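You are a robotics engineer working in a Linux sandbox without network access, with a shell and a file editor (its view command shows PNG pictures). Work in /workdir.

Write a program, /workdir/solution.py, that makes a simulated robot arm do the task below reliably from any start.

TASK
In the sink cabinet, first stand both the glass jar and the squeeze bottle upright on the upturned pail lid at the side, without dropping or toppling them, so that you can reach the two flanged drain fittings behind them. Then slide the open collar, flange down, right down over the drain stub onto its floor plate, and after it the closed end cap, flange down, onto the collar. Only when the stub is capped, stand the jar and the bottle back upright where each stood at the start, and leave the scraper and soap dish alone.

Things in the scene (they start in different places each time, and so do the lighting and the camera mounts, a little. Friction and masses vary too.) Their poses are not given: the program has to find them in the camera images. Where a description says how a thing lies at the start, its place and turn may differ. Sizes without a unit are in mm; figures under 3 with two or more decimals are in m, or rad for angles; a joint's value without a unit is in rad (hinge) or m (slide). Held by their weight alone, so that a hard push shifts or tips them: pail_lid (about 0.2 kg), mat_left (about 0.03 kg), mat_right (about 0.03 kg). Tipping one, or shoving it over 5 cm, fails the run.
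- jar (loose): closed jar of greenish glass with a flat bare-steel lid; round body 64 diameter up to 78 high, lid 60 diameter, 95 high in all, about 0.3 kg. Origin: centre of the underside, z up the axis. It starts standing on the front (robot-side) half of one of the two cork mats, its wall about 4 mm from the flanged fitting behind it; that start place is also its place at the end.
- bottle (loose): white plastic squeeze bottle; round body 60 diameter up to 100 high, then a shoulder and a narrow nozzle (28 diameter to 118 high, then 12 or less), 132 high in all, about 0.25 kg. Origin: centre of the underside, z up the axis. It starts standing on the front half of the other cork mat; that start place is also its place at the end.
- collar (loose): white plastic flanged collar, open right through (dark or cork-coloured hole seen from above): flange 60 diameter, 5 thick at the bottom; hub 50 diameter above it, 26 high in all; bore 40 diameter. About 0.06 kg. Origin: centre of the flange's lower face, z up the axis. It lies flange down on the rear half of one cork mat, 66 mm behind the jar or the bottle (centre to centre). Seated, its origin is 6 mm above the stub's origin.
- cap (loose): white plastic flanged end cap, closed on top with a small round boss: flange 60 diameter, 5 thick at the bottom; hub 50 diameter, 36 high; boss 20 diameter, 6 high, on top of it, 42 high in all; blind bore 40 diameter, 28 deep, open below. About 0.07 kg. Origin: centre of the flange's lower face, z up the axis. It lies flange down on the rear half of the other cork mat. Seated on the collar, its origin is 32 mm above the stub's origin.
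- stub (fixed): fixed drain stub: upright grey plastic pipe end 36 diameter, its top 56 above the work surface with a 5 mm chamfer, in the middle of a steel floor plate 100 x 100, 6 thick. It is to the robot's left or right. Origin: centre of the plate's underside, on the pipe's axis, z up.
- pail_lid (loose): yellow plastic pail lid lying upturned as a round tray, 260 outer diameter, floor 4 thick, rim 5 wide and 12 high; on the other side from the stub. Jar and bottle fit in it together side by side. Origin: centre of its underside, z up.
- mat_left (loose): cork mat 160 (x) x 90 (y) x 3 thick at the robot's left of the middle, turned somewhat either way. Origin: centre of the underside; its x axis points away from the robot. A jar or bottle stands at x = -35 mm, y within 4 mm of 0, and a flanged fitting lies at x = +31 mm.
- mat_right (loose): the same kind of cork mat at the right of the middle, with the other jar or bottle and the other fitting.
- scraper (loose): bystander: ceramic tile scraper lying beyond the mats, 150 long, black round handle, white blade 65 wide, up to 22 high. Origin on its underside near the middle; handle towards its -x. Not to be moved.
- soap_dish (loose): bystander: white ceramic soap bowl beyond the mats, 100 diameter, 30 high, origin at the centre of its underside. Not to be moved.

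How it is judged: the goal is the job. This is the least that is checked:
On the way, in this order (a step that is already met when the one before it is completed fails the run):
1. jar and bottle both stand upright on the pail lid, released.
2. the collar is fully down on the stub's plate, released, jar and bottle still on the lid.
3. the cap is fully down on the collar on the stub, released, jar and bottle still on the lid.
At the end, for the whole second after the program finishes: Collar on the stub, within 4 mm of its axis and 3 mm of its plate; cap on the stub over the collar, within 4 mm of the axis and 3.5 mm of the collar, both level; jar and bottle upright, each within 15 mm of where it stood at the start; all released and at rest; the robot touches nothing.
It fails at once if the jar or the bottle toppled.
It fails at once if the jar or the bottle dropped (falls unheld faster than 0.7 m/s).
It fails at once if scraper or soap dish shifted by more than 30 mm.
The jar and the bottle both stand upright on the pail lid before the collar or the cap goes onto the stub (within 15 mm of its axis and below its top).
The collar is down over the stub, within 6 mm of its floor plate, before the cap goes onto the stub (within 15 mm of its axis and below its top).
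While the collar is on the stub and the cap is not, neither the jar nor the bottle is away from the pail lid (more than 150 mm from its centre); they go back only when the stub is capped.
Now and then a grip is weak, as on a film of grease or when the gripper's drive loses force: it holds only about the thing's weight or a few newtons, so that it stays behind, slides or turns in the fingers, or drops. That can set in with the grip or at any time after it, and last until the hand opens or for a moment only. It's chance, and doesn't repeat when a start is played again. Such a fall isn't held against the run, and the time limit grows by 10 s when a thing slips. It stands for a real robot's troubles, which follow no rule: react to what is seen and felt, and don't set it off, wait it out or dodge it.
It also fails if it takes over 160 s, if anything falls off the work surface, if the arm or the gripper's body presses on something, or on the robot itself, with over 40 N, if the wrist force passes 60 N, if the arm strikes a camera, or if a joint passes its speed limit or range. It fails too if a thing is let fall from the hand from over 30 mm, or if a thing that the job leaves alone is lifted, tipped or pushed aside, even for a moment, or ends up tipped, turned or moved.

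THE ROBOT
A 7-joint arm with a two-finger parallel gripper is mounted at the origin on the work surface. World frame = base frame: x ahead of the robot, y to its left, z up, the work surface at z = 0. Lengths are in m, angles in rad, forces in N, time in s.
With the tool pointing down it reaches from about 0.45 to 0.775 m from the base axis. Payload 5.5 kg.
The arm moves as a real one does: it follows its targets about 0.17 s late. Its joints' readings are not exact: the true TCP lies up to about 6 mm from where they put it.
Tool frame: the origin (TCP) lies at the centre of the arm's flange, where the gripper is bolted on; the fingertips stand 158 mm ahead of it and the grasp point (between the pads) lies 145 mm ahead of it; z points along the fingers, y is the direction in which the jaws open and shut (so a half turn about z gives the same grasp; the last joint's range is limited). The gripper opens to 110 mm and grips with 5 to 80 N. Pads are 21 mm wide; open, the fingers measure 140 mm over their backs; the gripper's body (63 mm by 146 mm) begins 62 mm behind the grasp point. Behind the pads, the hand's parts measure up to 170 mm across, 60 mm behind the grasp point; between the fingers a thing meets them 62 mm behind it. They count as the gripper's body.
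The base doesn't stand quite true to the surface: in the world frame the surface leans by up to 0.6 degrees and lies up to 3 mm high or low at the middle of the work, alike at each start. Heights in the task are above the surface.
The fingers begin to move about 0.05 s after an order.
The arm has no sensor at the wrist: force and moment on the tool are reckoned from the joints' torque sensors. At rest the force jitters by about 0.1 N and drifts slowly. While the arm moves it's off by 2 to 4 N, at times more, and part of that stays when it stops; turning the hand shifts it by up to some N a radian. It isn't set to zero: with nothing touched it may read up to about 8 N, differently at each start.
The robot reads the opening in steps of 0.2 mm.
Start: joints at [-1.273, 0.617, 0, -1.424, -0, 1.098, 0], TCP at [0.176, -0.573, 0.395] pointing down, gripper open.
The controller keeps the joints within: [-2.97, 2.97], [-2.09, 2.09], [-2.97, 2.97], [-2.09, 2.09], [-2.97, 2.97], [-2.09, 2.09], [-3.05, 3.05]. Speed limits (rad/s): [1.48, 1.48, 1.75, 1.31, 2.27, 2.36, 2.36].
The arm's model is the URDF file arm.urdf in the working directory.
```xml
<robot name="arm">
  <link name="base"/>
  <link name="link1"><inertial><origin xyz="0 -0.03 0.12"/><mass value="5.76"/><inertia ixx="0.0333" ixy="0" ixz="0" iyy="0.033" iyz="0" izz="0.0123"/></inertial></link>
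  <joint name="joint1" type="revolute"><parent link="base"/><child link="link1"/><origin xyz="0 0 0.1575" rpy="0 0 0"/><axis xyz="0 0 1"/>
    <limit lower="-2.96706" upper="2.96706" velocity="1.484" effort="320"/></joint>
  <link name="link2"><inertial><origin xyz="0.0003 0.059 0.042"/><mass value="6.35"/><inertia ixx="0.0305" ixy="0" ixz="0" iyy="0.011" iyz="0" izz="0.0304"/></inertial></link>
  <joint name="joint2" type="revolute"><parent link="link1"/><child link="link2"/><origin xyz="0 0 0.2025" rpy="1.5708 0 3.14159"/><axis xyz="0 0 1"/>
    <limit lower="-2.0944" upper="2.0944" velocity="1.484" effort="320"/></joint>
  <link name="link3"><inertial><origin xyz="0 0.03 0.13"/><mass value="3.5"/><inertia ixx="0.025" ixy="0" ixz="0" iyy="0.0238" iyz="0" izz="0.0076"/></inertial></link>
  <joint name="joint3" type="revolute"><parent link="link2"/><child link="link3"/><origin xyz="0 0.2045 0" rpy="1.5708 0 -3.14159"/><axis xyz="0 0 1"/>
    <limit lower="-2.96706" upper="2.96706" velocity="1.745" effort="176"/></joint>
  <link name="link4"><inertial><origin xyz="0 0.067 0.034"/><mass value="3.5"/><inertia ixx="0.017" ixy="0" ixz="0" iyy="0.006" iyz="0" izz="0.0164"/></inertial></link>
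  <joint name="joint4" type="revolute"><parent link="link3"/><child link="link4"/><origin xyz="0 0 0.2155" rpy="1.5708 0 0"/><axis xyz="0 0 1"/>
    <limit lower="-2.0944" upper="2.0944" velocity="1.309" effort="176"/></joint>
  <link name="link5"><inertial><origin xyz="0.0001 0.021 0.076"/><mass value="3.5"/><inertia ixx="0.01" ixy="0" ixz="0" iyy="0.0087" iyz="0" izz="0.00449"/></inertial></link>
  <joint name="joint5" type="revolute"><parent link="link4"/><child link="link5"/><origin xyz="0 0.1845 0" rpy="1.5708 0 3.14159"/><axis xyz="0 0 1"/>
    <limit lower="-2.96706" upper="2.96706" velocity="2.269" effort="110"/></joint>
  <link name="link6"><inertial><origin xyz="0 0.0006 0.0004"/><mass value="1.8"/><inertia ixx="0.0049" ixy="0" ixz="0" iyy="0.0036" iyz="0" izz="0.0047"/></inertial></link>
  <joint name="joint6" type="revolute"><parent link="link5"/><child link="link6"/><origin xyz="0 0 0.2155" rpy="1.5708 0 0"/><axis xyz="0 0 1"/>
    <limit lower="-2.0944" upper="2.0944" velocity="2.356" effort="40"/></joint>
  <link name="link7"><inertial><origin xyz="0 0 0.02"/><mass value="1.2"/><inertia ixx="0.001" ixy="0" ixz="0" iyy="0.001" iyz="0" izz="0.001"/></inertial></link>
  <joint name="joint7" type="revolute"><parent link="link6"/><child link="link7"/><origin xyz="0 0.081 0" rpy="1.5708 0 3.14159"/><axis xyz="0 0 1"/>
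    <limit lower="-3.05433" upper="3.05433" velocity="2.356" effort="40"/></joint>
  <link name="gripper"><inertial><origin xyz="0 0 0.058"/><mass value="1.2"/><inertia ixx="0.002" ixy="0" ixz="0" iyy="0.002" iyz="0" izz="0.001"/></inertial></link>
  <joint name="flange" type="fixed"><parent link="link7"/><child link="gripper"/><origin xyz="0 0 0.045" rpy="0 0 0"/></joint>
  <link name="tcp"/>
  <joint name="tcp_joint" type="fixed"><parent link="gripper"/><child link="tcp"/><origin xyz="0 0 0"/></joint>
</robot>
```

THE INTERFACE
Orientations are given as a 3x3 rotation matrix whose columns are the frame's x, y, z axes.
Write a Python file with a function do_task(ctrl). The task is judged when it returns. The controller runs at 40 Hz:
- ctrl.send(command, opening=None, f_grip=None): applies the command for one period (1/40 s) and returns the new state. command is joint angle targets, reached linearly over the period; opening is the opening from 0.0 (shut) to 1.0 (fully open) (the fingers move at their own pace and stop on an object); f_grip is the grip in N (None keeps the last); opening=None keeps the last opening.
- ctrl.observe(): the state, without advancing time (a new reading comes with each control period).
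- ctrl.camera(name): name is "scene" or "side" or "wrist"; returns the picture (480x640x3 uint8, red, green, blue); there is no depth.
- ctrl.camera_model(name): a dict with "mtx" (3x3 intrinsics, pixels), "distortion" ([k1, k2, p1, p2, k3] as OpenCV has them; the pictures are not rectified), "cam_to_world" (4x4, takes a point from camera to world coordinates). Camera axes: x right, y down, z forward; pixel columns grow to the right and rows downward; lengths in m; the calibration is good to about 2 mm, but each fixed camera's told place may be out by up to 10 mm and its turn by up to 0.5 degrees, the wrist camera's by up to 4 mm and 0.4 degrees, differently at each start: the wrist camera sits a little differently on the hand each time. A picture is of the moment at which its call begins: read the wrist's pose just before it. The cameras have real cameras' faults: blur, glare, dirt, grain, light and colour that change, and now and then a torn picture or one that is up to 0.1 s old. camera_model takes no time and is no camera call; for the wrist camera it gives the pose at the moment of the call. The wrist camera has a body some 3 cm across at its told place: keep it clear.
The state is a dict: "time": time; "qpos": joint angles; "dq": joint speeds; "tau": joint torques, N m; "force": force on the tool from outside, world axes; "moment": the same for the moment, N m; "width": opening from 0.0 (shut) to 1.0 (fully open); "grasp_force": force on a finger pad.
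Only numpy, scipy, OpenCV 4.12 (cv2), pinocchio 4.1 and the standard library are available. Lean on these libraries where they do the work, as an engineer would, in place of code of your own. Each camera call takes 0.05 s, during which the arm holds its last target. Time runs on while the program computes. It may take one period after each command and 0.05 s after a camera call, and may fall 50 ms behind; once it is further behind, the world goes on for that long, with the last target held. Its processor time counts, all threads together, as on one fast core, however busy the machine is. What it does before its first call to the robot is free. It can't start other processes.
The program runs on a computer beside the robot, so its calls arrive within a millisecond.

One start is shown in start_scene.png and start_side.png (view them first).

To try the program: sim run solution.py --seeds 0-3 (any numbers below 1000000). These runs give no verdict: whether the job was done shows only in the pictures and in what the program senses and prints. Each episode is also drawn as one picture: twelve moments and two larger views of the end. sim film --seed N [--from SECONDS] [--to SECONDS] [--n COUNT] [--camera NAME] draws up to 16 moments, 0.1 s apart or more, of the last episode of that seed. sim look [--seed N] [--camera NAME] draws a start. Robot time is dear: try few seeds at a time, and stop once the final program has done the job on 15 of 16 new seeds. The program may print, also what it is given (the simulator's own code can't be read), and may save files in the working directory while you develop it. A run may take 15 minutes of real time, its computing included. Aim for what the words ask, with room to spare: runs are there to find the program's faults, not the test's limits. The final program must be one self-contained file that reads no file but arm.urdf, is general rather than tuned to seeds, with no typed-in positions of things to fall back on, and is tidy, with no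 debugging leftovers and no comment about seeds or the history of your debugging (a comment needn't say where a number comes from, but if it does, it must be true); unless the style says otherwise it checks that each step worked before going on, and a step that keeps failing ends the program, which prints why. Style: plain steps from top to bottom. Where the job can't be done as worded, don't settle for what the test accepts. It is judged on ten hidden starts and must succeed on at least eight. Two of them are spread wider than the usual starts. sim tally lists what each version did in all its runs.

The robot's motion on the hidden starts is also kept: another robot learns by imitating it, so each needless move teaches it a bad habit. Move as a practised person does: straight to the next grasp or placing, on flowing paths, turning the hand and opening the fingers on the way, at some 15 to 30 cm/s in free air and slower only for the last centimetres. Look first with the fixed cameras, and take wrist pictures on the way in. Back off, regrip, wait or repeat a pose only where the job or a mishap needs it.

View /workdir/start_scene.png

View /workdir/start_side.png

```bash
cd /workdir; ls -la; sim --help; sim run --help; sim look --help; sim film --help; nproc; python -V; pip list 2>/dev/null
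```

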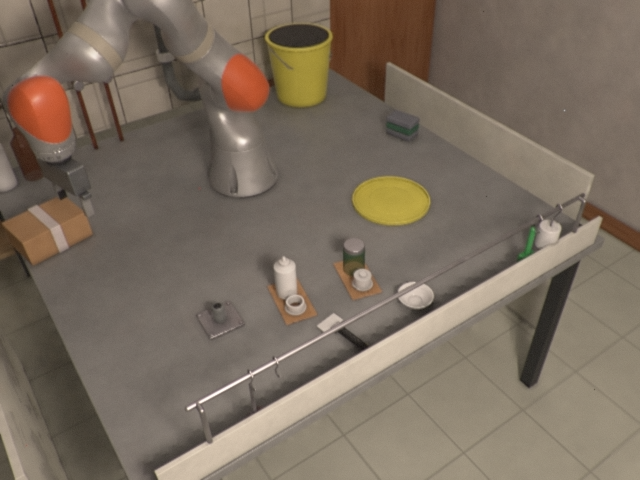

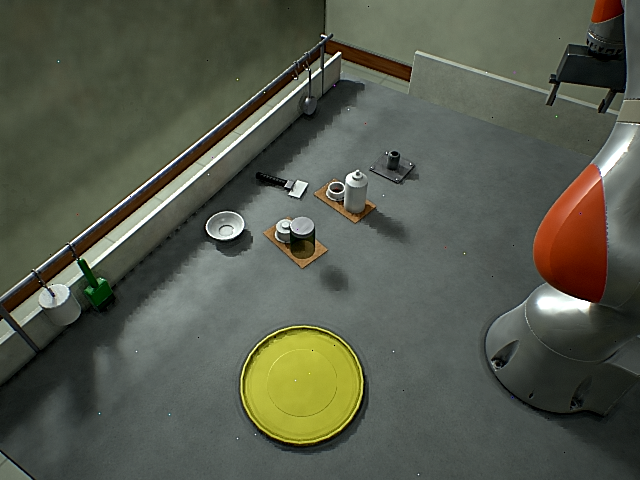

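```text
total 828
drwxr-xr-x  3 agent agent   4096 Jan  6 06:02 .
drwxr-xr-x 23 root  root    4096 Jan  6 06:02 ..
-rw-r--r--  1 agent agent   3282 Jan  1  1970 arm.urdf
drwxr-xr-x  2 agent agent   4096 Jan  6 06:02 pics
-rw-r--r--  1 agent agent 385699 Jan  1  1970 start_scene.png
-rw-r--r--  1 agent agent 438720 Jan  1  1970 start_side.png
usage: sim [-h] {run,look,film,tally} ...

positional arguments:
  {run,look,film,tally}

options:
  -h, --help            show this help message and exit
usage: sim run [-h] [--seeds SEEDS] [--film] program

positional arguments:
  program

options:
  -h, --help     show this help message and exit
  --seeds SEEDS
  --film
usage: sim look [-h] [--seed SEED] [--camera CAMERA]

options:
  -h, --help       show this help message and exit
  --seed SEED
  --camera CAMERA
usage: sim film [-h] [--seed SEED] [--from START] [--to STOP] [--n N]
                [--camera CAMERA]

options:
  -h, --help       show this help message and exit
  --seed SEED
  --from START
  --to STOP
  --n N
  --camera CAMERA
4
Python 3.13.15
```

```bash
cd /workdir; mkdir -p data; cat > grab.py <<'E'
import numpy as np, cv2, pickle, glob
def do_task(ctrl):
    n=len(glob.glob('data/s*.pkl'))
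    d={'state':ctrl.observe()}
    for c in ['scene','side','wrist']:
        d[c]=(ctrl.camera_model(c),[ctrl.camera(c) for _ in range(3)])
    pickle.dump(d,open(f'data/s{n}.pkl','wb'))
    np.set_printoptions(precision=4,suppress=True)
    if n<2:
        print(d['state'])
        for c in ['scene','side','wrist']: print(c,d[c][0])
E
sim run grab.py --seeds 0-0; ls pics data; sim look --seed 1; sim look --seed 1 --camera wrist; sim tally
```

```text
seed 0: ran (1.75 s)
  peaks (forces smoothed over 0.04 s; joint_speed as a share of its limit): {'wrist_N': 0.04, 'joint_speed': 0.0}
  printed:
    {'time': 0.0, 'qpos': array([-1.273 ,  0.6173,  0.    , -1.4244, -0.    ,  1.0983,  0.    ]), 'dq': array([-0.0008, -0.0001, -0.0007,  0.0002,  0.0004,  0.0004, -0.    ]), 'tau': array([ -1.7487, -62.5105,  -2.2176,  26.6745,  -1.5105,  -0.4091,
            -0.0933]), 'force': array([ 2.016 ,  2.1209, -3.4407]), 'moment': array([ 0.3668, -0.5098, -0.1006]), 'grasp_force': 0.0, 'width': 0.9995294117647058}
    scene {'mtx': array([[605.0667,   0.    , 336.3   ],
           [  0.    , 605.0667, 253.7667],
           [  0.    ,   0.    ,   1.    ]]), 'distortion': array([-0.0024,  0.    ,  0.    ,  0.    ,  0.    ]), 'cam_to_world': array([[ 0.5851,  0.552 , -0.5941,  1.6078],
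           [ 0.8109, -0.3922,  0.4342, -0.7609],
           [ 0.0067, -0.7358, -0.6771,  1.2402],
           [ 0.    ,  0.    ,  0.    ,  1.    ]])}
    side {'mtx': array([[500.2,   0. , 316.6],
           [  0. , 500.2, 238.5],
           [  0. ,   0. ,   1. ]]), 'distortion': array([0.069, 0.   , 0.   , 0.   , 0.   ]), 'cam_to_world': array([[-0.865 , -0.3831,  0.324 ,  0.1632],
           [-0.5016,  0.6477, -0.5735,  0.7094],
           [ 0.0099, -0.6586, -0.7524,  0.9721],
           [ 0.    ,  0.    ,  0.    ,  1.    ]])}
    wrist {'mtx': array([[392.96,   0.  , 312.03],
           [  0.  , 391.87, 242.01],
           [  0.  ,   0.  ,   1.  ]]), 'distortion': array([-0.0515,  0.0546, -0.0006,  0.0004, -0.0178]), 'cam_to_world': array([[-0.9563, -0.2785, -0.0888,  0.2006],
           [-0.2923,  0.9103,  0.2931, -0.6486],
           [-0.0008,  0.3062, -0.952 ,  0.3749],
           [ 0.    ,  0.    ,  0.    ,  1.    ]])}
1 run
data:
s0.pkl

pics:
picture: /workdir/pics/look_1.png
picture: /workdir/pics/look_2.png
version 1, grab.py: 1 runs, on seeds 0; peak wrist force 0 N, highest fall 0 mm, largest shift of a thing to be left alone 0 mm
The program as it stands hasn't run.
```

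View /workdir/pics/look_1.png

View /workdir/pics/look_2.png

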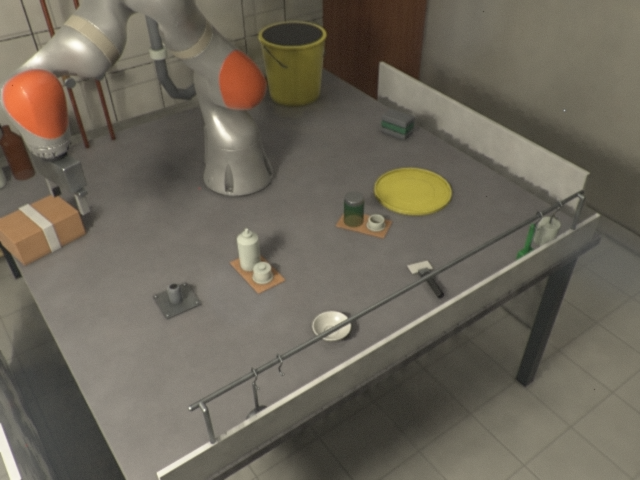

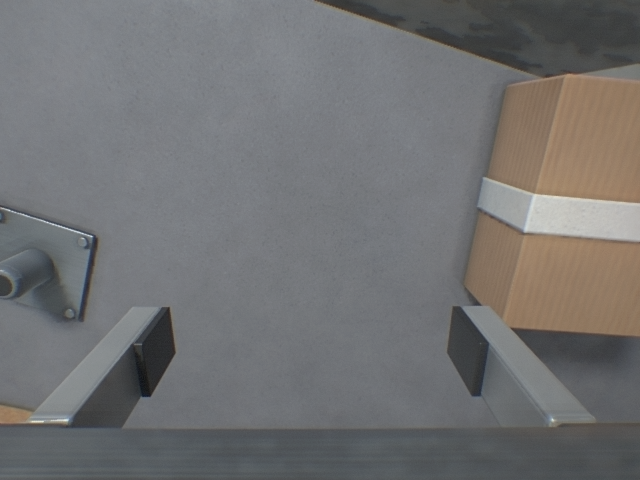

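```bash
cd /workdir; for s in $(seq 1 19); do sim run grab.py --seeds $s-$s >/dev/null; done; ls data; cat > mont.py <<'E'
import pickle,cv2,numpy as np
np.set_printoptions(precision=3,suppress=True)
for c in ['scene','side']:
    ims=[]
    for n in range(20):
        d=pickle.load(open(f'data/s{n}.pkl','rb'))
        im=d[c][1][0][:,:,::-1].copy(); cv2.putText(im,str(n),(10,30),0,1,(0,0,255),2); ims.append(cv2.resize(im,(480,360),interpolation=cv2.INTER_AREA))
        if n<6: print(c,d[c][0]['cam_to_world'][:3,3],d[c][0]['mtx'][0],d['state']['qpos'])
    cv2.imwrite(f'pics/m_{c}.png',np.vstack([np.hstack(ims[i*4:i*4+4]) for i in range(5)]))
E
python mont.py
```

View /workdir/pics/m_scene.png

View /workdir/pics/m_side.png

```text
s0.pkl
s1.pkl
s10.pkl
s11.pkl
s12.pkl
s13.pkl
s14.pkl
s15.pkl
s16.pkl
s17.pkl
s18.pkl
s19.pkl
s2.pkl
s3.pkl
s4.pkl
s5.pkl
s6.pkl
s7.pkl
s8.pkl
s9.pkl
scene [ 1.608 -0.761  1.24 ] [605.067   0.    336.3  ] [-1.273  0.617  0.    -1.424 -0.     1.098  0.   ]
scene [ 1.613 -0.781  1.198] [605.067   0.    336.3  ] [-1.273  0.617  0.    -1.424  0.     1.098 -0.   ]
scene [ 1.626 -0.752  1.222] [605.067   0.    336.3  ] [-1.273  0.617  0.    -1.424 -0.     1.098  0.   ]
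scene [ 1.626 -0.766  1.224] [605.067   0.    336.3  ] [-1.273  0.617 -0.    -1.424  0.     1.098  0.   ]
scene [ 1.624 -0.742  1.227] [605.067   0.    336.3  ] [-1.273  0.617  0.    -1.424  0.     1.098 -0.   ]
scene [ 1.616 -0.771  1.224] [605.067   0.    336.3  ] [-1.273  0.617  0.    -1.424  0.     1.098 -0.   ]
side [0.163 0.709 0.972] [500.2   0.  316.6] [-1.273  0.617  0.    -1.424 -0.     1.098  0.   ]
side [0.163 0.723 0.987] [500.2   0.  316.6] [-1.273  0.617  0.    -1.424  0.     1.098 -0.   ]
side [0.16  0.73  1.009] [500.2   0.  316.6] [-1.273  0.617  0.    -1.424 -0.     1.098  0.   ]
side [0.143 0.737 0.975] [500.2   0.  316.6] [-1.273  0.617 -0.    -1.424  0.     1.098  0.   ]
side [0.178 0.695 1.002] [500.2   0.  316.6] [-1.273  0.617  0.    -1.424  0.     1.098 -0.   ]
side [0.144 0.72  0.995] [500.2   0.  316.6] [-1.273  0.617  0.    -1.424  0.     1.098 -0.   ]
```

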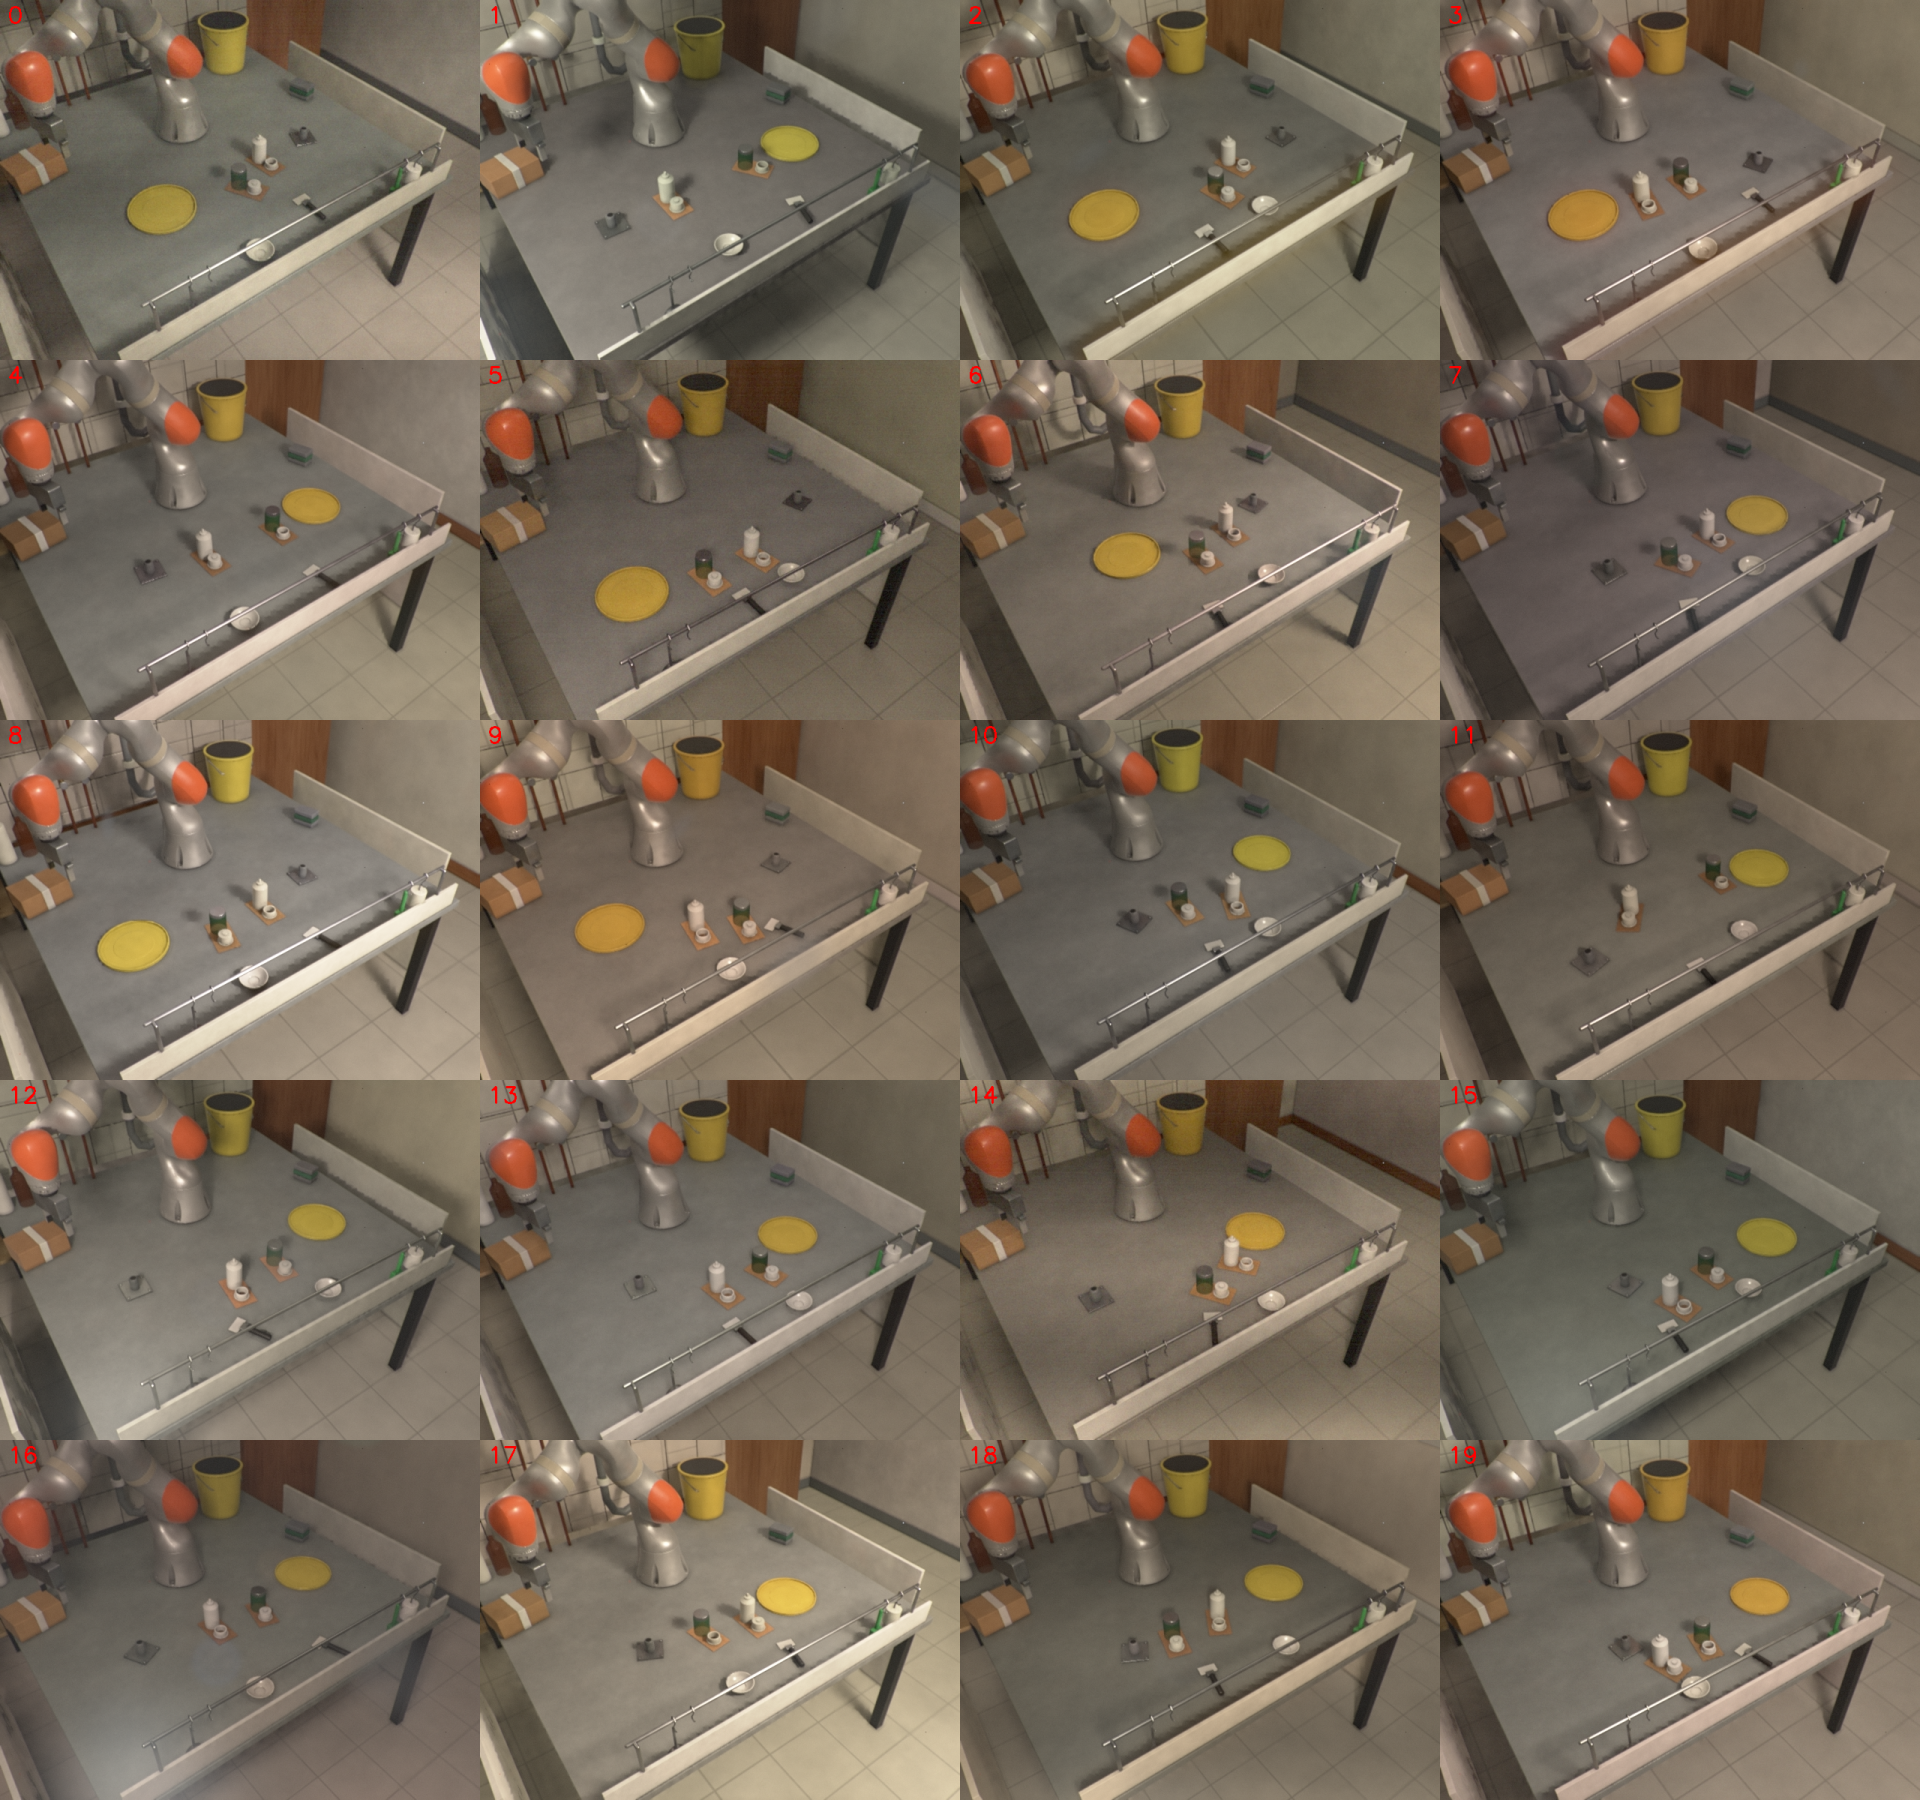

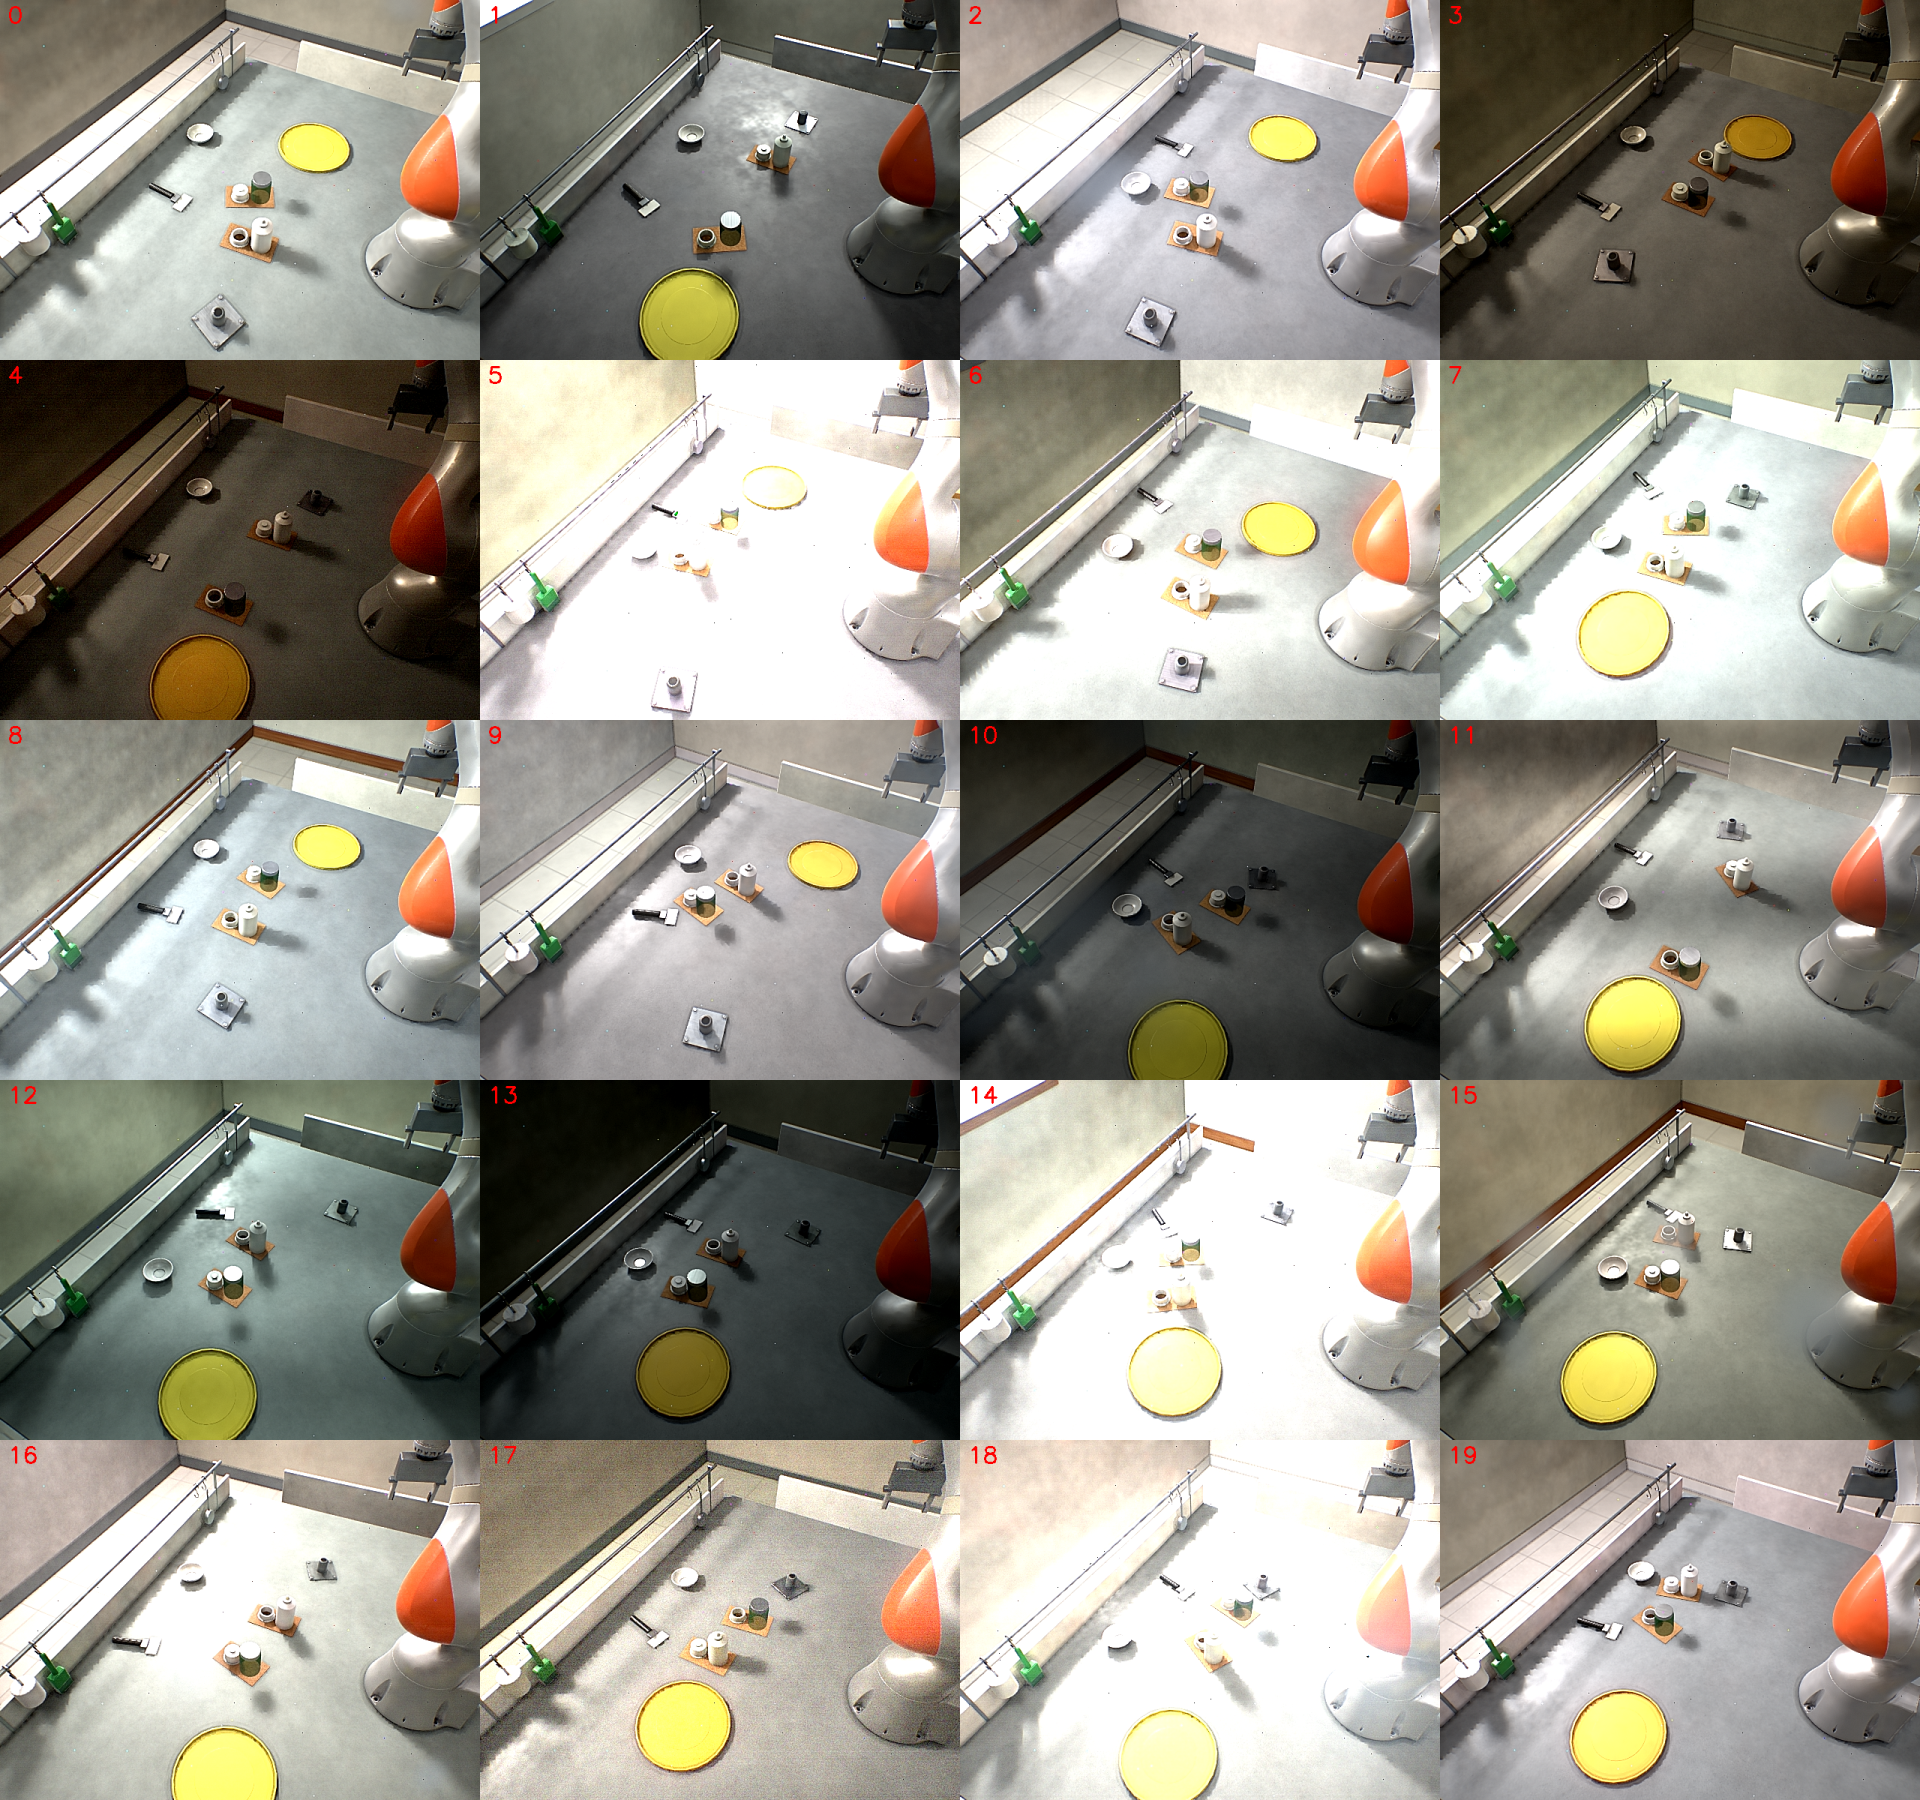

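```bash
cd /workdir; cat > mont2.py <<'E'
import pickle,cv2,numpy as np
np.set_printoptions(precision=4,suppress=True)
def proj(m,P):
    T=np.linalg.inv(m['cam_to_world']); 
    return cv2.projectPoints(P.reshape(-1,3),cv2.Rodrigues(T[:3,:3])[0],T[:3,3],m['mtx'],m['distortion'])[0].reshape(*P.shape[:-1],2)
X,Y=np.meshgrid(np.arange(.95,.15,-.002),np.arange(.7,-.7,-.002),indexing='ij')
ims=[];w=[]
for n in range(20):
    d=pickle.load(open(f'data/s{n}.pkl','rb'))
    m,I=d['scene']
    uv=proj(m,np.dstack([X,Y,0*X])).astype('f4')
    im=cv2.remap(I[0][:,:,::-1],uv,None,cv2.INTER_CUBIC)
    for x in np.arange(.2,.95,.1): 
        for y in np.arange(-.6,.7,.1): cv2.circle(im,(int((.7-y)/.002),int((.95-x)/.002)),1,(255,0,0),-1)
    cv2.putText(im,str(n),(10,30),0,1,(0,0,255),2); ims.append(im)
    w.append(cv2.resize(d['wrist'][1][0][:,:,::-1],(480,360),interpolation=cv2.INTER_AREA))
    print(d['wrist'][0]['cam_to_world'][:3,2:].T.ravel())
cv2.imwrite('pics/top.png',np.vstack([np.hstack(ims[i*3:i*3+3]) for i in range(4)]))
cv2.imwrite('pics/m_wrist.png',np.vstack([np.hstack(w[i*4:i*4+4]) for i in range(5)]))
E
python mont2.py
```

View /workdir/pics/top.png

View /workdir/pics/m_wrist.png

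```text
[-0.0888  0.2931 -0.952   0.2006 -0.6486  0.3749]
[-0.0888  0.2931 -0.952   0.2006 -0.6486  0.3749]
[-0.0888  0.2931 -0.952   0.2006 -0.6486  0.3749]
[-0.0888  0.2931 -0.952   0.2006 -0.6486  0.3749]
[-0.0888  0.2931 -0.952   0.2006 -0.6486  0.3749]
[-0.0888  0.2931 -0.952   0.2006 -0.6486  0.3749]
[-0.0888  0.2931 -0.952   0.2006 -0.6486  0.3749]
[-0.0888  0.2931 -0.952   0.2006 -0.6486  0.3749]
[-0.0888  0.2931 -0.952   0.2006 -0.6486  0.3749]
[-0.0888  0.2931 -0.952   0.2006 -0.6486  0.3749]
[-0.0888  0.2931 -0.952   0.2006 -0.6486  0.3749]
[-0.0888  0.2931 -0.952   0.2006 -0.6486  0.3749]
[-0.0888  0.2931 -0.952   0.2006 -0.6486  0.3749]
[-0.0888  0.2931 -0.952   0.2006 -0.6486  0.3749]
[-0.0888  0.2931 -0.952   0.2006 -0.6486  0.3749]
[-0.0888  0.2931 -0.952   0.2006 -0.6486  0.3749]
[-0.0888  0.2931 -0.952   0.2006 -0.6486  0.3749]
[-0.0888  0.2931 -0.952   0.2006 -0.6486  0.3749]
[-0.0888  0.2931 -0.952   0.2006 -0.6486  0.3749]
[-0.0888  0.2931 -0.952   0.2006 -0.6486  0.3749]
```

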